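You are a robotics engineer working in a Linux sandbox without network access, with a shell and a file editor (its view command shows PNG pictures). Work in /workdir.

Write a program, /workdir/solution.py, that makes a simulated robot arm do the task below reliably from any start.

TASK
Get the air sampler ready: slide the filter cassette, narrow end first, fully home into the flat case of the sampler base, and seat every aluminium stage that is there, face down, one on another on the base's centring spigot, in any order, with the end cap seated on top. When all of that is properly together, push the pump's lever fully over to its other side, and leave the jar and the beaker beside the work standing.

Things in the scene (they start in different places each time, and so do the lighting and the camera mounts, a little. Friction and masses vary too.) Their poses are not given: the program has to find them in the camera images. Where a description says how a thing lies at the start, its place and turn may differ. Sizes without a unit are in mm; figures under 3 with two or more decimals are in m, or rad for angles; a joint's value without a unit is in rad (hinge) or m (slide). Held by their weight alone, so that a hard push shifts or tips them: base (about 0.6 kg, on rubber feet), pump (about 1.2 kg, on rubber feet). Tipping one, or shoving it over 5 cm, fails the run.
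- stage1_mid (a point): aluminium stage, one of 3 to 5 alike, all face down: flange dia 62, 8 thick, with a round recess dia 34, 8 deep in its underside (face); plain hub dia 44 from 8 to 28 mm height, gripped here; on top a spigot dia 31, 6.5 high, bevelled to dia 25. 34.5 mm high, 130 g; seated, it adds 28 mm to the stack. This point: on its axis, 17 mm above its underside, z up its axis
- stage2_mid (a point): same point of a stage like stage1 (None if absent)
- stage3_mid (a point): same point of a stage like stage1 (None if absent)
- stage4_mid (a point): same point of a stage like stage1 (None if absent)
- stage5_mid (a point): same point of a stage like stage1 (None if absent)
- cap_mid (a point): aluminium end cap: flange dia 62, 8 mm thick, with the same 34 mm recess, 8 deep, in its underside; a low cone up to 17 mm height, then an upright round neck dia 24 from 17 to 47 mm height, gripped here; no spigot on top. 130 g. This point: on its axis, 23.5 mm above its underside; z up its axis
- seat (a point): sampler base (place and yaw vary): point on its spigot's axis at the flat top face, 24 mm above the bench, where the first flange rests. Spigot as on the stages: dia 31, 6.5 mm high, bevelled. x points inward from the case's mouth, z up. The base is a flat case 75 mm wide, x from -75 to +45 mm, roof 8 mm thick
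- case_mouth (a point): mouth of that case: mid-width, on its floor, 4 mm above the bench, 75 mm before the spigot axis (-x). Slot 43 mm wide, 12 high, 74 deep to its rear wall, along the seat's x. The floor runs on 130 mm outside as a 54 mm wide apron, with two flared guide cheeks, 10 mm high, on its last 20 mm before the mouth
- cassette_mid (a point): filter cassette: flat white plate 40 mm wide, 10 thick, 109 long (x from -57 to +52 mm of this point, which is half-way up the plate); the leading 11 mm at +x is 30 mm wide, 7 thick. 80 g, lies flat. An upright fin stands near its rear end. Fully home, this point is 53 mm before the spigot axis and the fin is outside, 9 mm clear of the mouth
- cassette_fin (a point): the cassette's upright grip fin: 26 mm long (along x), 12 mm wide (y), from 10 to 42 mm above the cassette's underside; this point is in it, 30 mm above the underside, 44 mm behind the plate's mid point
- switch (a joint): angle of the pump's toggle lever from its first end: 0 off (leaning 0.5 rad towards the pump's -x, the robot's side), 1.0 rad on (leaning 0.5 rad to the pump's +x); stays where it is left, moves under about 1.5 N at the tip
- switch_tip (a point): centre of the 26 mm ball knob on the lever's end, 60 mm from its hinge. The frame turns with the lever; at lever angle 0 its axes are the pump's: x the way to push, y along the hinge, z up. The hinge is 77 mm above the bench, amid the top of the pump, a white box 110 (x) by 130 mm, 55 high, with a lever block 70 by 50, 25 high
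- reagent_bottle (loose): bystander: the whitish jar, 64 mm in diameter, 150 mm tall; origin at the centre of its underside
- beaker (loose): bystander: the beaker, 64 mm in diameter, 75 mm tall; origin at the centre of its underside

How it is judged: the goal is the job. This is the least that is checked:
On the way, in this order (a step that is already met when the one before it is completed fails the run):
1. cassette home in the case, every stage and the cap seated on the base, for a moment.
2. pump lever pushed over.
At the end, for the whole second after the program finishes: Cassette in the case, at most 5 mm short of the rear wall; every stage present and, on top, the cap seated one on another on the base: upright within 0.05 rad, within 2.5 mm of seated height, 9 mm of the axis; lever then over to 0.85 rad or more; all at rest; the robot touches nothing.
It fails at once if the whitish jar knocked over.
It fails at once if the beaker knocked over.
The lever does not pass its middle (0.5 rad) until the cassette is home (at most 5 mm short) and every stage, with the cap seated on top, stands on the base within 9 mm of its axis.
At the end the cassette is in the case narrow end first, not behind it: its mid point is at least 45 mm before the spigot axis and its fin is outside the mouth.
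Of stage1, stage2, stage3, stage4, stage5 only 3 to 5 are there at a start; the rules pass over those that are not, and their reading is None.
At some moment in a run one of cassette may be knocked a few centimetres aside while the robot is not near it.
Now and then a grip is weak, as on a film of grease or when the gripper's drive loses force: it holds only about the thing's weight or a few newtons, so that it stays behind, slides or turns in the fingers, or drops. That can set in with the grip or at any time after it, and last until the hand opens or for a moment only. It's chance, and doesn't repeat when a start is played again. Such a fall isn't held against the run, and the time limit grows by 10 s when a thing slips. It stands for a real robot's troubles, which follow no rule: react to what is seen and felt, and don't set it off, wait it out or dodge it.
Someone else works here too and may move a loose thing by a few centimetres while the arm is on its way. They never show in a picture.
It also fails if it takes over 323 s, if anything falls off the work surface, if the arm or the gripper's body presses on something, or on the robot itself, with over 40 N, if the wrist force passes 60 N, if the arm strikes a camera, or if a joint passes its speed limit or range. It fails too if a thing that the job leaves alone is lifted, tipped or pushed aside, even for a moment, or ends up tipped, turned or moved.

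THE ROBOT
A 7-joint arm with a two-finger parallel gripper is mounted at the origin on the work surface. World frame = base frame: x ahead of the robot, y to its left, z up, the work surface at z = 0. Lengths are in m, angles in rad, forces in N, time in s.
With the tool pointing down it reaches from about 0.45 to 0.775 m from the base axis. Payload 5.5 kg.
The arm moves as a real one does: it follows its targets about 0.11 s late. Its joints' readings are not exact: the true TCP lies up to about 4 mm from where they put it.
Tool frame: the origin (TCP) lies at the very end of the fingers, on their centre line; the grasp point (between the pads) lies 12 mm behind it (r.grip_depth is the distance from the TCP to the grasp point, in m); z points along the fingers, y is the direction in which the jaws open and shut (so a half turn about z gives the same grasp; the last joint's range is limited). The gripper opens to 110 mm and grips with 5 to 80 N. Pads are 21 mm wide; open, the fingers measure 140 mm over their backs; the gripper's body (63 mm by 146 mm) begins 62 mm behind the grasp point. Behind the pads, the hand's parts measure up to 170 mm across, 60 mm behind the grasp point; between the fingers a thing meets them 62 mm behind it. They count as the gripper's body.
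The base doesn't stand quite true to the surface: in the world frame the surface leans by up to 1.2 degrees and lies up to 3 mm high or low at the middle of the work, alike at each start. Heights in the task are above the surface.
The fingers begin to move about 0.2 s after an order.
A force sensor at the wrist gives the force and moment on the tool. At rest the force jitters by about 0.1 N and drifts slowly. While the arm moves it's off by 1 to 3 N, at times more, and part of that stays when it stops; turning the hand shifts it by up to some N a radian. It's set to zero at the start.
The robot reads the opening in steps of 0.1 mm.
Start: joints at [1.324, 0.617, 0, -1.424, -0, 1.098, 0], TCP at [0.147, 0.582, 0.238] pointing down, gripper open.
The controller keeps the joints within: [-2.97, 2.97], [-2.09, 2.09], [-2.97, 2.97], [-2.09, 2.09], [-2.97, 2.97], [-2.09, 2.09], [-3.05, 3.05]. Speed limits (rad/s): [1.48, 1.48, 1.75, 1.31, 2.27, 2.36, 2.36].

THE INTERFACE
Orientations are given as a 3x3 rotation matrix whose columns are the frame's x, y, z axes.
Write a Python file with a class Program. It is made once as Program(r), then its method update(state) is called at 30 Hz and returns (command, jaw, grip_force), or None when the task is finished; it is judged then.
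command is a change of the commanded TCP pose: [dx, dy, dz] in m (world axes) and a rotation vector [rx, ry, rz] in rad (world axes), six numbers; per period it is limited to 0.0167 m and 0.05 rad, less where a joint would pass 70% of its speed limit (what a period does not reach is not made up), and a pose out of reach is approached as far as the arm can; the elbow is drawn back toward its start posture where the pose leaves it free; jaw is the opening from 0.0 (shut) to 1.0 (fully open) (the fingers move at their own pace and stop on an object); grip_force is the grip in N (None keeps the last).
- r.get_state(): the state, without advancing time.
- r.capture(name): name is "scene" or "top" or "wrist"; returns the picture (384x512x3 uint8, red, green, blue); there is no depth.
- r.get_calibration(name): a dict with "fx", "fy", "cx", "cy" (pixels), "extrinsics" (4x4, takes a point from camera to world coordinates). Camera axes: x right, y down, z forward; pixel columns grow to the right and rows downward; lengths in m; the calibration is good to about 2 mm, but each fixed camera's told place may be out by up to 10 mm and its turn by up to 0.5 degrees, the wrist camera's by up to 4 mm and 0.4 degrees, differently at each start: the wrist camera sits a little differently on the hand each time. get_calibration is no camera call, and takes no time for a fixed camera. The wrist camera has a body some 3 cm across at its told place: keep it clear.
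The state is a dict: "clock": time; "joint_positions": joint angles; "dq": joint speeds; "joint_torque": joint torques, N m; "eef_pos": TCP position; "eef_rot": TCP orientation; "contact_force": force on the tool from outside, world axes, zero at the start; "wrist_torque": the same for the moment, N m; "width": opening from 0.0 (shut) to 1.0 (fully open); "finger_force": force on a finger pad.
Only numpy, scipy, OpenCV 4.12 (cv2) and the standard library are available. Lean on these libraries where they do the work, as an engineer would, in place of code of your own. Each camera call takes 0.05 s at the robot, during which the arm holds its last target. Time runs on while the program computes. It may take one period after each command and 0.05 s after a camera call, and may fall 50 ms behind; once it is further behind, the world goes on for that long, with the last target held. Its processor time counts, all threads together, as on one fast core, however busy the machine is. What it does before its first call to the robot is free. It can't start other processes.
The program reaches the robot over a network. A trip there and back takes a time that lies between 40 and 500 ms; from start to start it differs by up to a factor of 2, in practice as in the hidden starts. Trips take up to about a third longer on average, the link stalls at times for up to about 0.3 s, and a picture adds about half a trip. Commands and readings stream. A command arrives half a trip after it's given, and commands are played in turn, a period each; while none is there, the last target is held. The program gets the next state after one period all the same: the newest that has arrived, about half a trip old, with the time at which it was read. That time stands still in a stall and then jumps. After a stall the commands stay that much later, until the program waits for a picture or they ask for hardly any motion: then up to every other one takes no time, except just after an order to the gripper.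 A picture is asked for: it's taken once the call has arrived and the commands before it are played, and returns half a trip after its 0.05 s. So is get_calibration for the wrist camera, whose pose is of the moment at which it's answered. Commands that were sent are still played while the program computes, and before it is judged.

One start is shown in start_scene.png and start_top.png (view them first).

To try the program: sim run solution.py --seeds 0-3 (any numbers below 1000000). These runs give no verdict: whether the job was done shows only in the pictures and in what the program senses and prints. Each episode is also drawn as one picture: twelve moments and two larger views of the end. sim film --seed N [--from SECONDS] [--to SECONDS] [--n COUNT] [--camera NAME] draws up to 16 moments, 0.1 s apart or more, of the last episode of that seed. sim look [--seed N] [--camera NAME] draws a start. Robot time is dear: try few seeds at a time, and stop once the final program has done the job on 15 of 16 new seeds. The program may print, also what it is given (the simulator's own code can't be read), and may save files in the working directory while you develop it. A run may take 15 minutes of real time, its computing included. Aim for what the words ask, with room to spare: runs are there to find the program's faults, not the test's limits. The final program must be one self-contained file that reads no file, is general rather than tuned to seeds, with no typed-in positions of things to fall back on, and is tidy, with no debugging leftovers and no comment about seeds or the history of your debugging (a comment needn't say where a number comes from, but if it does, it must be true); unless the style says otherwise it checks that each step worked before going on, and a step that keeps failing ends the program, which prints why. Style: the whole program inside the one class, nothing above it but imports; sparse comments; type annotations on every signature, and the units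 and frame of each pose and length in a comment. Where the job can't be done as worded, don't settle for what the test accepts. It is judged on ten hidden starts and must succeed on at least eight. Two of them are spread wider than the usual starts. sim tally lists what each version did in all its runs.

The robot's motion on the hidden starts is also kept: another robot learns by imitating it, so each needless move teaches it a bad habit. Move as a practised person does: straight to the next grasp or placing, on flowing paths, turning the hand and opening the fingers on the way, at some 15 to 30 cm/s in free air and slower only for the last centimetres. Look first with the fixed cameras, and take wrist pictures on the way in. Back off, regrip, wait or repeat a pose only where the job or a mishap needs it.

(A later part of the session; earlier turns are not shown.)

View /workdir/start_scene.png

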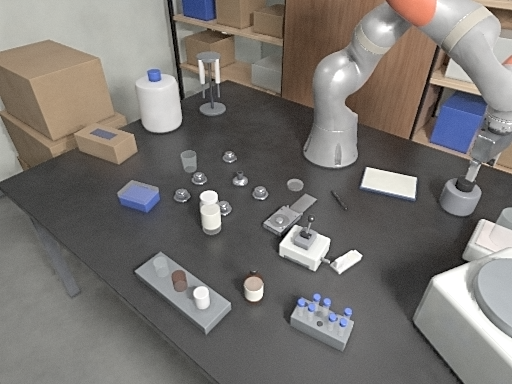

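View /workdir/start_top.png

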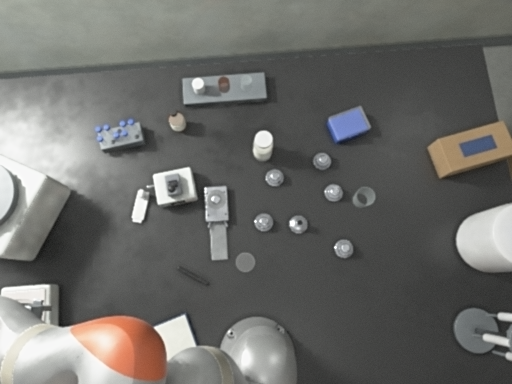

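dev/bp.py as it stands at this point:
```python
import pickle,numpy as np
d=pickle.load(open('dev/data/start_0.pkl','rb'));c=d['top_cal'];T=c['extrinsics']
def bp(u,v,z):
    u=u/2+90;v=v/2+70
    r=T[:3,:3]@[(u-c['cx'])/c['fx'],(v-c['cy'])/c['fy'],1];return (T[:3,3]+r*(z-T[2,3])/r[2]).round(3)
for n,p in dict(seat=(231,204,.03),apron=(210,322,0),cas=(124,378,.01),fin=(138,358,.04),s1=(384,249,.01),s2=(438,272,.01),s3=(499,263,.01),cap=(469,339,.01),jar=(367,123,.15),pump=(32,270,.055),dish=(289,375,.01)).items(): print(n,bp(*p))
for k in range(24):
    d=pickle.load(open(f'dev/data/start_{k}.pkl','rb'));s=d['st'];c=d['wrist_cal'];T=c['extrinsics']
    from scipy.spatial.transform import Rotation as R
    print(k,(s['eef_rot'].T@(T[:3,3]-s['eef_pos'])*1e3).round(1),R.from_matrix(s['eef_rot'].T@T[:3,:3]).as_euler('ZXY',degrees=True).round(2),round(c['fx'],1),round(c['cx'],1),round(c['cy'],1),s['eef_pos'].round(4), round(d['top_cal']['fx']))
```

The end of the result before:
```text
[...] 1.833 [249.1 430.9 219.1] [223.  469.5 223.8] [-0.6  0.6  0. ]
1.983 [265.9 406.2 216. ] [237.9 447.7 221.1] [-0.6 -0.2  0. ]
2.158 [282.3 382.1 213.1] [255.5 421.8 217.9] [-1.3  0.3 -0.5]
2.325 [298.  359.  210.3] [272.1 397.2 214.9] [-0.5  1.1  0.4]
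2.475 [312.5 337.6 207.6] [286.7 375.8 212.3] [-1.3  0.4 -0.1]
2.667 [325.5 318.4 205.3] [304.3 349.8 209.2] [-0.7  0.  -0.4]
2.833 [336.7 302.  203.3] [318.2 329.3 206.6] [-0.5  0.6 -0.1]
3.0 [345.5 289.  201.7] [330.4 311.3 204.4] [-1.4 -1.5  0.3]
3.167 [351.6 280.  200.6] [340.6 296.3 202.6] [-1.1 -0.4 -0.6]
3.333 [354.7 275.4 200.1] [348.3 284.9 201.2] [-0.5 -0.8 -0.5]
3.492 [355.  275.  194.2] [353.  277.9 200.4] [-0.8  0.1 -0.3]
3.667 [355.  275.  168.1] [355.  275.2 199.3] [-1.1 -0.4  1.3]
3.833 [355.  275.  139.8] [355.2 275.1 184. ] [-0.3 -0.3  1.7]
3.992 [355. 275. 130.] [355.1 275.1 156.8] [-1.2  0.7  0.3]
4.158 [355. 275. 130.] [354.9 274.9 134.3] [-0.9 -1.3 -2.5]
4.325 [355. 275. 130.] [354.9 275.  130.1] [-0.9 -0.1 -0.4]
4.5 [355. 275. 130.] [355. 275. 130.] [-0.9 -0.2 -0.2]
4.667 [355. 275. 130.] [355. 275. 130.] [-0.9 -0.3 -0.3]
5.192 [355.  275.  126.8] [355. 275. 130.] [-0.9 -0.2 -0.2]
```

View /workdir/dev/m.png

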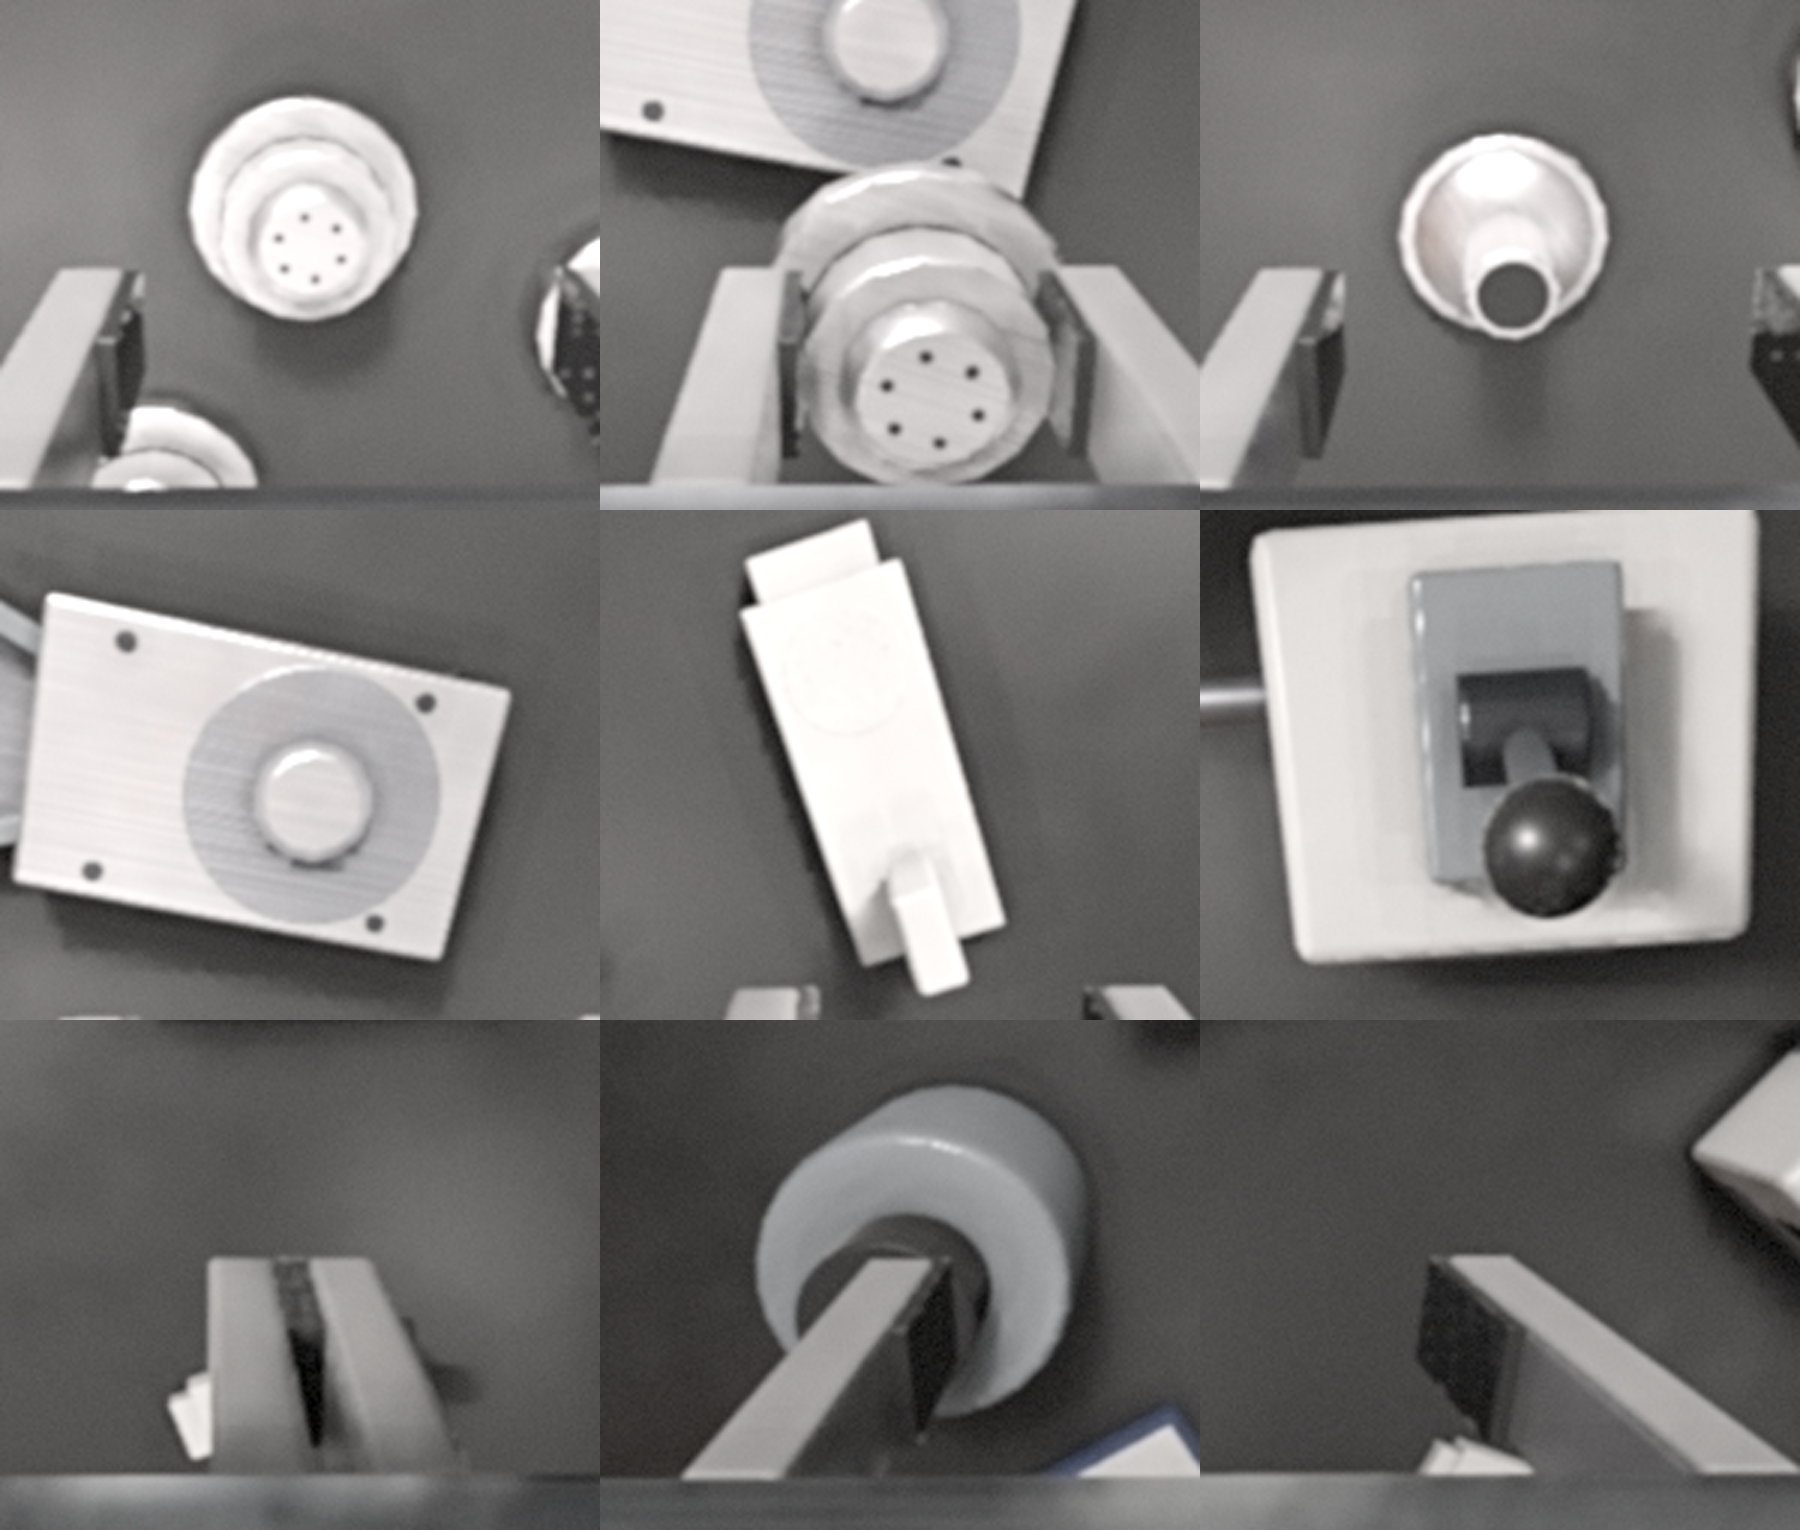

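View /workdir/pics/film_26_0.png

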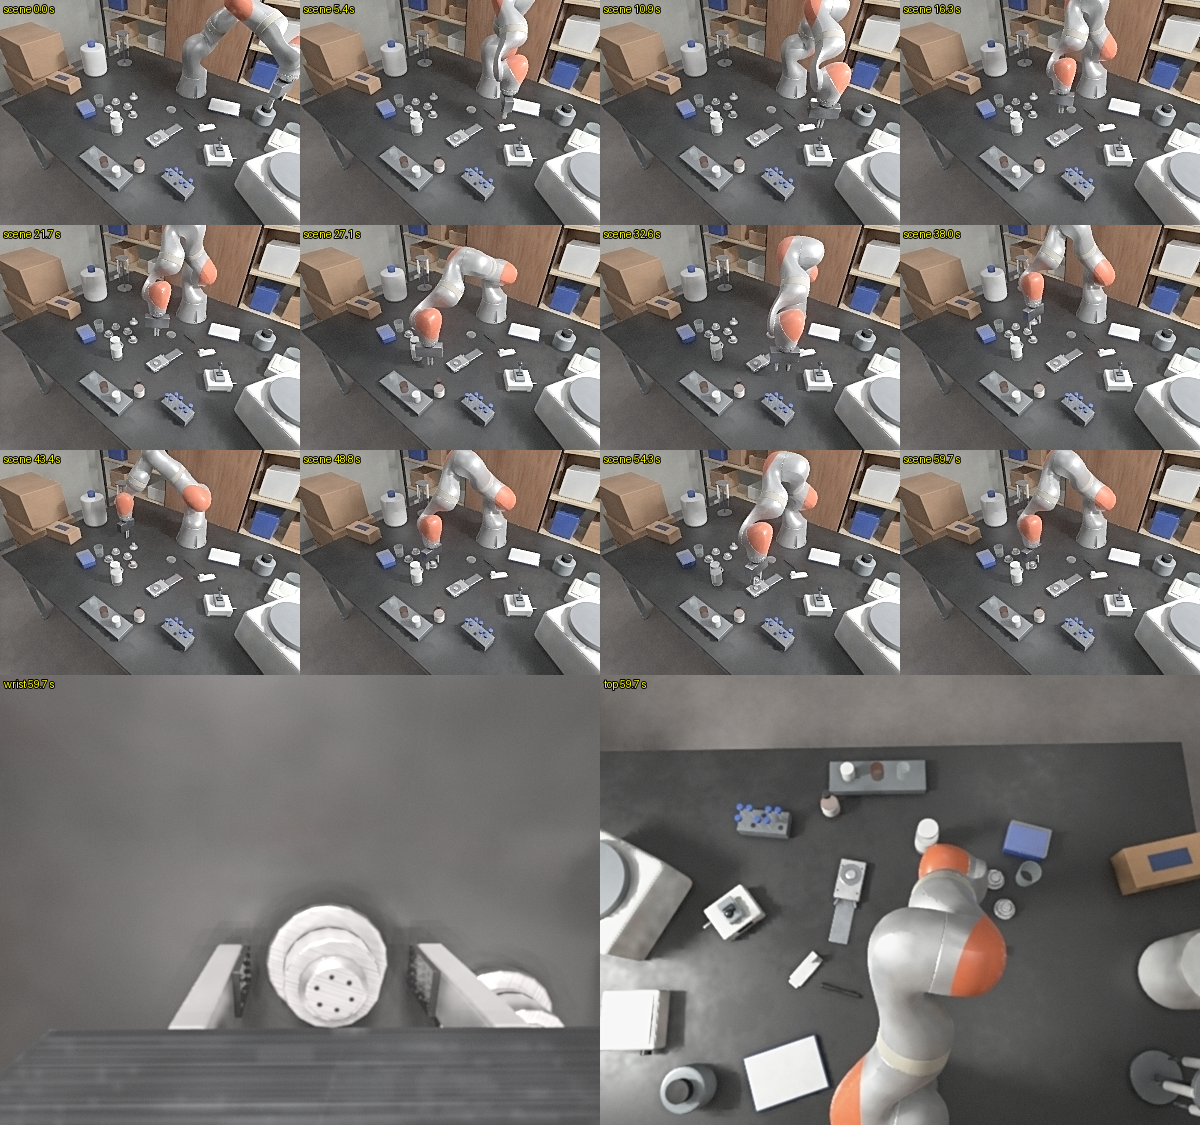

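```bash
cd /workdir; cat > dev/ba.py <<'E'
import pickle,numpy as np,cv2
from scipy.spatial.transform import Rotation as Ro
from scipy.optimize import least_squares
from scipy import ndimage as ni
np.set_printoptions(suppress=True,linewidth=200,precision=3)
log,pics=pickle.load(open('dev/data/ex1.pkl','rb'))
def blobs(im,sig,th):
    g=im.mean(2).astype(np.float32); L=ni.gaussian_laplace(g,sig)*sig**2
    m=(L==ni.maximum_filter(L,5))&(L>th); out=[]
    for v,u in zip(*np.nonzero(m)):
        if 1<v<382 and 1<u<510:
            out.append((u+.5*(L[v,u-1]-L[v,u+1])/(L[v,u-1]-2*L[v,u]+L[v,u+1]),v+.5*(L[v-1,u]-L[v+1,u])/(L[v-1,u]-2*L[v,u]+L[v+1,u])))
    return np.array(out)
obs=[]
def add(n,ids,pts,sig,th):
    B=blobs(pics[n][0],sig,th)
    for i,p in zip(ids,pts):
        d=np.linalg.norm(B-p,axis=1); 
        if d.min()<4: obs.append((n,i,B[d.argmin()]))
        else: print('miss',n,i)
def ring(n,c,r,key):
    B=blobs(pics[n][0],1.1,10); d=np.linalg.norm(B-c,axis=1); P=B[np.argsort(d)[:6]]; a=np.arctan2(*(P-P.mean(0)).T[::-1])
    P=P[np.argsort((a+1.9)%(2*np.pi))]
    for i,p in enumerate(P): obs.append((n,f'{key}{i}',p))
ring('s100',(272,232),10,'d');ring('s80',(273,222),10,'d');ring('s16',(279,274),10,'d')
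add('seat100',['FL','FR','BL','BR'],[(212,104),(201,180),(312,124),(295,198)],2.2,15)
add('held',['FL','FR','BL'],[(209,96),(197,177),(315,118)],2.2,15)
add('held2',['FL','FR','BL'],[(212,163),(201,235),(311,182)],2.2,15)
add('base120',['FL','FR'],[(249,47),(326,48)],2.2,15)
add('base70',['FL','FR'],[(246,25),(346,26)],3,15)
cal=pics['start'][1]; st=pics['start'][4]
T=np.eye(4);T[:3,:3]=st['eef_rot'];T[:3,3]=st['eef_pos'];M=np.linalg.inv(T)@cal['extrinsics']
ids=sorted({o[1] for o in obs})
X0=np.array([[.534,-.137,.04] if i[0]=='d' else [.6,.12,.03] for i in ids])
for free in (0,1):
  def res(x):
    X=x[8:].reshape(-1,3); r=[]
    for n,i,p in obs:
        s=pics[n][4]; q=s['eef_rot'].T@(X[ids.index(i)]-s['eef_pos'])-M[:3,3]-x[:3]
        c=(M[:3,:3]@Ro.from_rotvec(x[3:6]).as_matrix()).T@q; u=c[:2]/c[2]; u=u*(1+free*x[6]+free*x[7]*(u@u))
        r+=list(u*cal['fx']+[cal['cx'],cal['cy']]-p)
    return np.r_[r,x[:3]/.02,x[3:6]/.03,x[6:8]*.1]
  o=least_squares(res,np.r_[np.zeros(8),X0.ravel()]);x=o.x
  print('mount',x[:3]*1e3,np.degrees(x[3:6]),x[6:8],'rms',o.fun.std())
  X=dict(zip(ids,x[8:].reshape(-1,3)*1e3))
  for i in ids: print(i,X[i])
  D=np.array([X[f'd{i}'] for i in range(6)]);print('ring',np.linalg.norm((D-D.mean(0))[:,:2],axis=1))
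  for a,b in (('FL','FR'),('BL','BR'),('FL','BL'),('FR','BR')): print(a,b,np.linalg.norm(X[a]-X[b]))
ims=[cv2.resize(pickle.load(open(f'dev/data/start_{k}.pkl','rb'))['wrist'][200:340,:,::-1],None,fx=1.3,fy=1.3) for k in range(24)]
cv2.imwrite('dev/m.png',np.vstack([np.hstack(ims[i:i+3]) for i in range(0,24,3)]))
E
python3 dev/ba.py
```

View /workdir/dev/m.png

```text
mount [-0.429  2.553  0.003] [0.157 0.346 0.143] [ 0. -0.] rms 0.050582055143589905
BL [640.329 144.499  27.225]
BR [  7874.517 -15739.684 -51918.857]
FL [564.78  159.302  27.555]
FR [552.917 100.763  27.977]
d0 [ 527.567 -131.877   40.349]
d1 [ 534.994 -134.729   40.097]
d2 [ 536.358 -142.706   39.766]
d3 [ 530.248 -147.801   39.849]
d4 [ 522.782 -144.908   40.164]
d5 [ 521.442 -137.192   39.979]
ring [8.102 7.973 7.981 8.046 7.925 7.922]
FL FR 59.72995690252372
BL BR 54799.96457619048
FL BL 76.98626138420596
FR BR 54799.62703600524
mount [-0.508  2.575  0.003] [0.164 0.347 0.144] [0.    0.005] rms 0.04950224654674706
BL [640.318 144.552  27.036]
BR [-533.201 2624.734 8364.606]
FL [564.752 159.336  27.317]
FR [552.868 100.811  27.706]
d0 [ 527.544 -131.787   40.295]
d1 [ 534.97  -134.647   40.02 ]
d2 [ 536.336 -142.639   39.648]
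d3 [ 530.228 -147.74    39.715]
d4 [ 522.761 -144.838   40.051]
d5 [ 521.421 -137.107   39.906]
ring [8.117 7.976 7.984 8.061 7.928 7.924]
FL FR 59.720689684286704
BL BR 8777.44417048921
FL BL 76.99884860906657
FR BR 8778.020377843468
```

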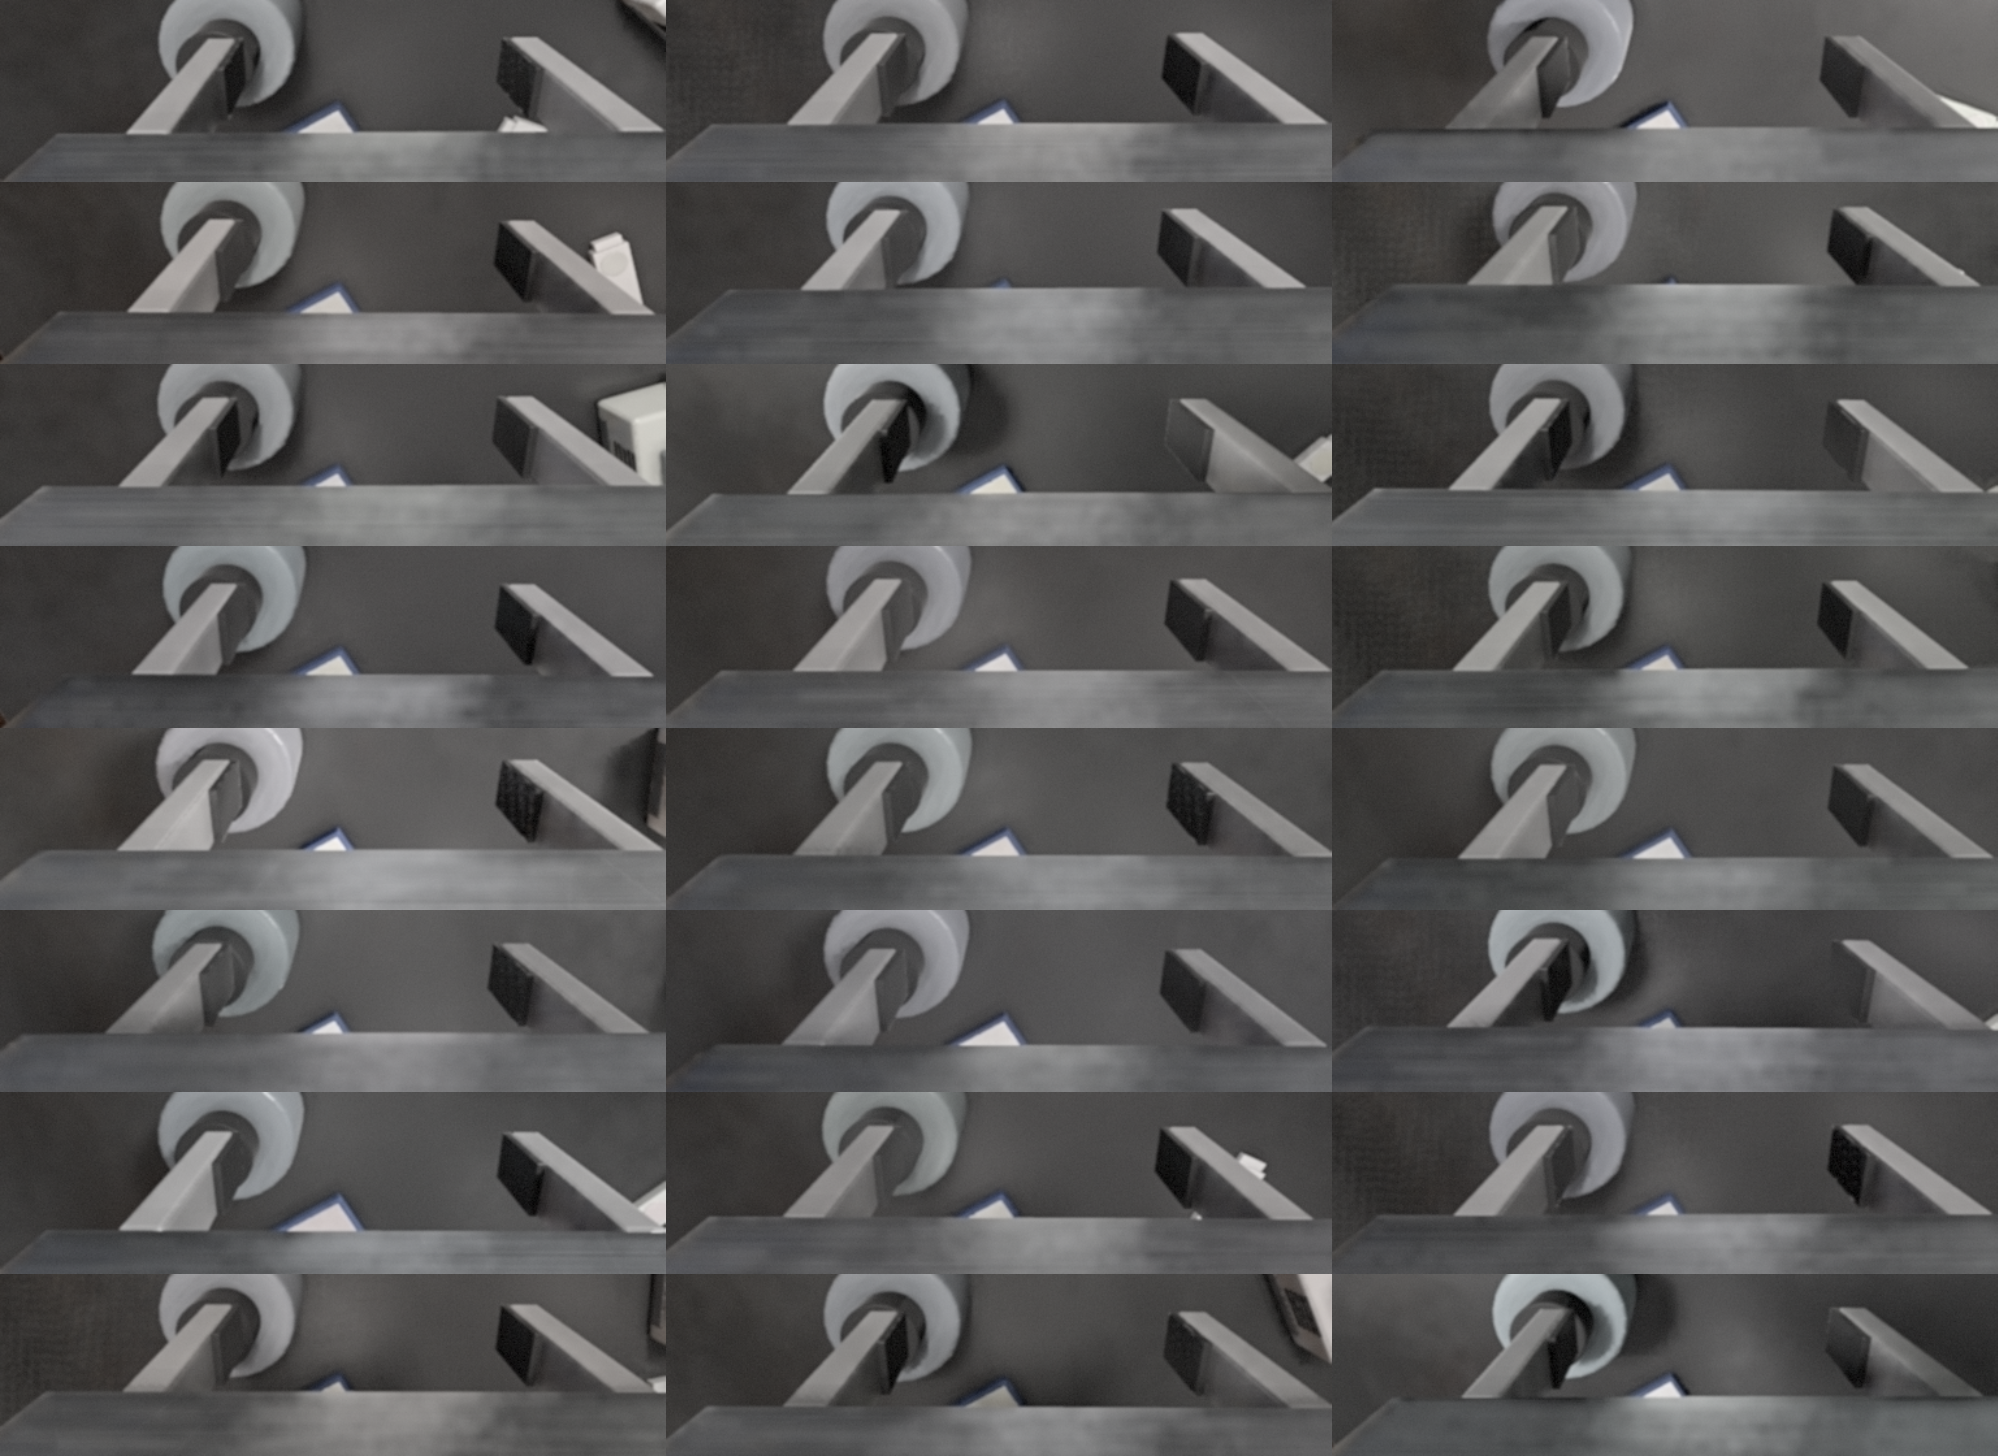

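```bash
cd /workdir; cat > dev/geo.py <<'E'
import pickle,numpy as np,cv2
from scipy.spatial.transform import Rotation as Ro
from scipy import ndimage as ni
np.set_printoptions(suppress=True,linewidth=200,precision=2)
log,pics=pickle.load(open('dev/data/ex1.pkl','rb'))
cal=pics['start'][1]; st=pics['start'][4]
def TT(s): T=np.eye(4);T[:3,:3]=s['eef_rot'];T[:3,3]=s['eef_pos'];return T
M=np.linalg.inv(TT(st))@cal['extrinsics']
M[:3,3]+=[-.00043,.00255,0];M[:3,:3]=M[:3,:3]@Ro.from_rotvec(np.radians([.157,.346,.143])).as_matrix()
f,cx,cy=cal['fx'],cal['cx'],cal['cy']
def rect(n,o,ex,ey,ra,rb,T=None,s=.0002):
    T=TT(pics[n][4])@M if T is None else T
    a,b=np.meshgrid(np.arange(*ra,s),np.arange(*rb,s))
    P=np.array(o)+a[...,None]*ex+b[...,None]*ey; c=(P-T[:3,3])@T[:3,:3]
    im=cv2.remap(pics[n][0][:,:,::-1],(c[...,0]/c[...,2]*f+cx).astype('f4'),(c[...,1]/c[...,2]*f+cy).astype('f4'),cv2.INTER_CUBIC).copy()
    for k in range(-30,30):
        im[:,int(round((k*.01-ra[0])/s)) if ra[0]<=k*.01<ra[1]-s else 0][::4]=(0,0,255) if k==0 else (0,255,0)
        im[int(round((k*.01-rb[0])/s)) if rb[0]<=k*.01<rb[1]-s else 0][::4]=(0,0,255) if k==0 else (0,255,0)
    return im
FL,FR,BL=np.array([[564.78,159.302,27.555],[552.917,100.763,27.977],[640.329,144.499,27.225]])/1e3
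ex=(BL-FL)/np.linalg.norm(BL-FL);ey=(FL-FR)/np.linalg.norm(FL-FR)
o=(FL+FR)/2+.06*ex*0
A=rect('seat100',o,ex,ey,(-.16,.12),(-.05,.05))
B=rect('seat100',o-[0,0,.02],ex,ey,(-.16,.12),(-.05,.05))
C=np.hstack([rect(n,[-.0105,0,0],np.array([0,-1,0]),np.array([0,0,-1]),(-.0,.07) if n=='x' else (-.07,.07),(-.01,.06),M) for n in('pump200','cas130')])
cv2.imwrite('dev/m.png',np.vstack([A,B,C[:,:1400]]))
# finger edges
def edge(g,p,d):
    t=np.arange(-4,4.01,.1); v=ni.map_coordinates(g,[p[1]+t*d[1],p[0]+t*d[0]],order=3); k=np.argmax(np.gradient(v)); return np.array(p)+t[k]*np.array(d)
def onplane(uv,x):
    r=M[:3,:3]@[(uv[0]-cx)/f,(uv[1]-cy)/f,1]; return (M[:3,3]+r*(x-M[0,3])/r[0])*1e3
def proj(p): c=(np.array(p)-M[:3,3])@M[:3,:3]; return c[:2]/c[2]*f+[cx,cy]
for n in('pump200','cas130','seat100','start'):
    g=pics[n][0].mean(2); w=pics[n][4]['width']*.11; print(n,w)
    for sg in(1,-1):
        print(' tip',onplane(edge(g,proj([-.0105,sg*(w/2+.008),0]),(0,1)),-.0105),end='')
        for z in(-.004,-.015,-.03,-.045): q=onplane(edge(g,proj([-.0105,sg*(w/2+.0135),z]),(sg,0)),-.0105); print(' ',round(sg*q[1]-w*500,2),round(q[2],1),end=';')
        print()
# bore
T=TT(pics['cap100'][4])@M; g=pics['cap100'][0].mean(2); P=[]
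for a in np.arange(0,6.28,.2):
    d=np.array([np.cos(a),np.sin(a)]); uv=edge(g,np.array([274.5,238])+12*d,d); r=T[:3,:3]@[(uv[0]-cx)/f,(uv[1]-cy)/f,1]; P.append(T[:3,3]+r*(.047+.0072-T[2,3])/r[2])
P=np.array(P)*1e3;print('bore',np.linalg.norm(P-P.mean(0),axis=1).mean())
d=pickle.load(open('dev/data/start_0.pkl','rb'))
def ray(n,u,v):
    c=d[n+'_cal'];T=c['extrinsics'];r=T[:3,:3]@[(u-c['cx'])/c['fx'],(v-c['cy'])/c['fy'],1];return T[:3,3],r/np.linalg.norm(r)
for nm,a,b in(('bottle',(191,64),(270,322)),('tube',(104,91),(368,378)),('jar',(367,123),(188,186)),('knob',(21,271),(555,268))):
    rs=[ray('top',a[0]/2+90,a[1]/2+70),ray('scene',b[0]/2+100,b[1]/2+100)]
    A=sum(np.eye(3)-np.outer(r,r) for o,r in rs);print(nm,np.linalg.solve(A,sum((np.eye(3)-np.outer(r,r))@o for o,r in rs))*1e3)
E
python3 dev/geo.py
```

View /workdir/dev/m.png

```text
pump200 0.0004061538461538461
 tip [-10.5    8.27  -1.51]  14.8 -4.0;  15.0 -15.0;  15.02 -30.0;  13.3 -45.0;
 tip [-10.5   -7.91  -1.92]  14.15 -4.0;  13.6 -15.0;  14.44 -30.0;  14.05 -45.0;
cas130 0.04944923076923077
 tip [-10.5   32.49  -2.05]  14.42 -4.0;  14.35 -15.0;  14.44 -30.0;  14.28 -45.0;
 tip [-10.5  -32.3   -1.38]  14.69 -4.0;  14.4 -15.0;  14.35 -30.0;  14.37 -45.0;
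seat100 0.07696615384615384
 tip [-10.5   46.26  -1.1 ]  14.63 -4.0;  14.45 -15.0;  14.48 -30.0;  14.56 -45.0;
 tip [-10.5  -46.1   -0.97]  14.47 -4.0;  14.8 -15.0;  14.4 -30.0;  14.41 -45.0;
start 0.10996615384615384
 tip [-10.5   62.43  -1.78]  14.31 -4.0;  14.5 -15.0;  14.21 -30.0;  14.32 -45.0;
 tip [-10.5  -62.49  -0.97]  14.91 -4.0;  15.06 -15.0;  14.75 -30.0;  14.8 -45.0;
bore 8.919811873380391
bottle [821.74 182.28 137.5 ]
tube [790.94 330.3  109.05]
jar [ 705.65 -101.3   155.28]
knob [481.59 442.54 149.05]
```

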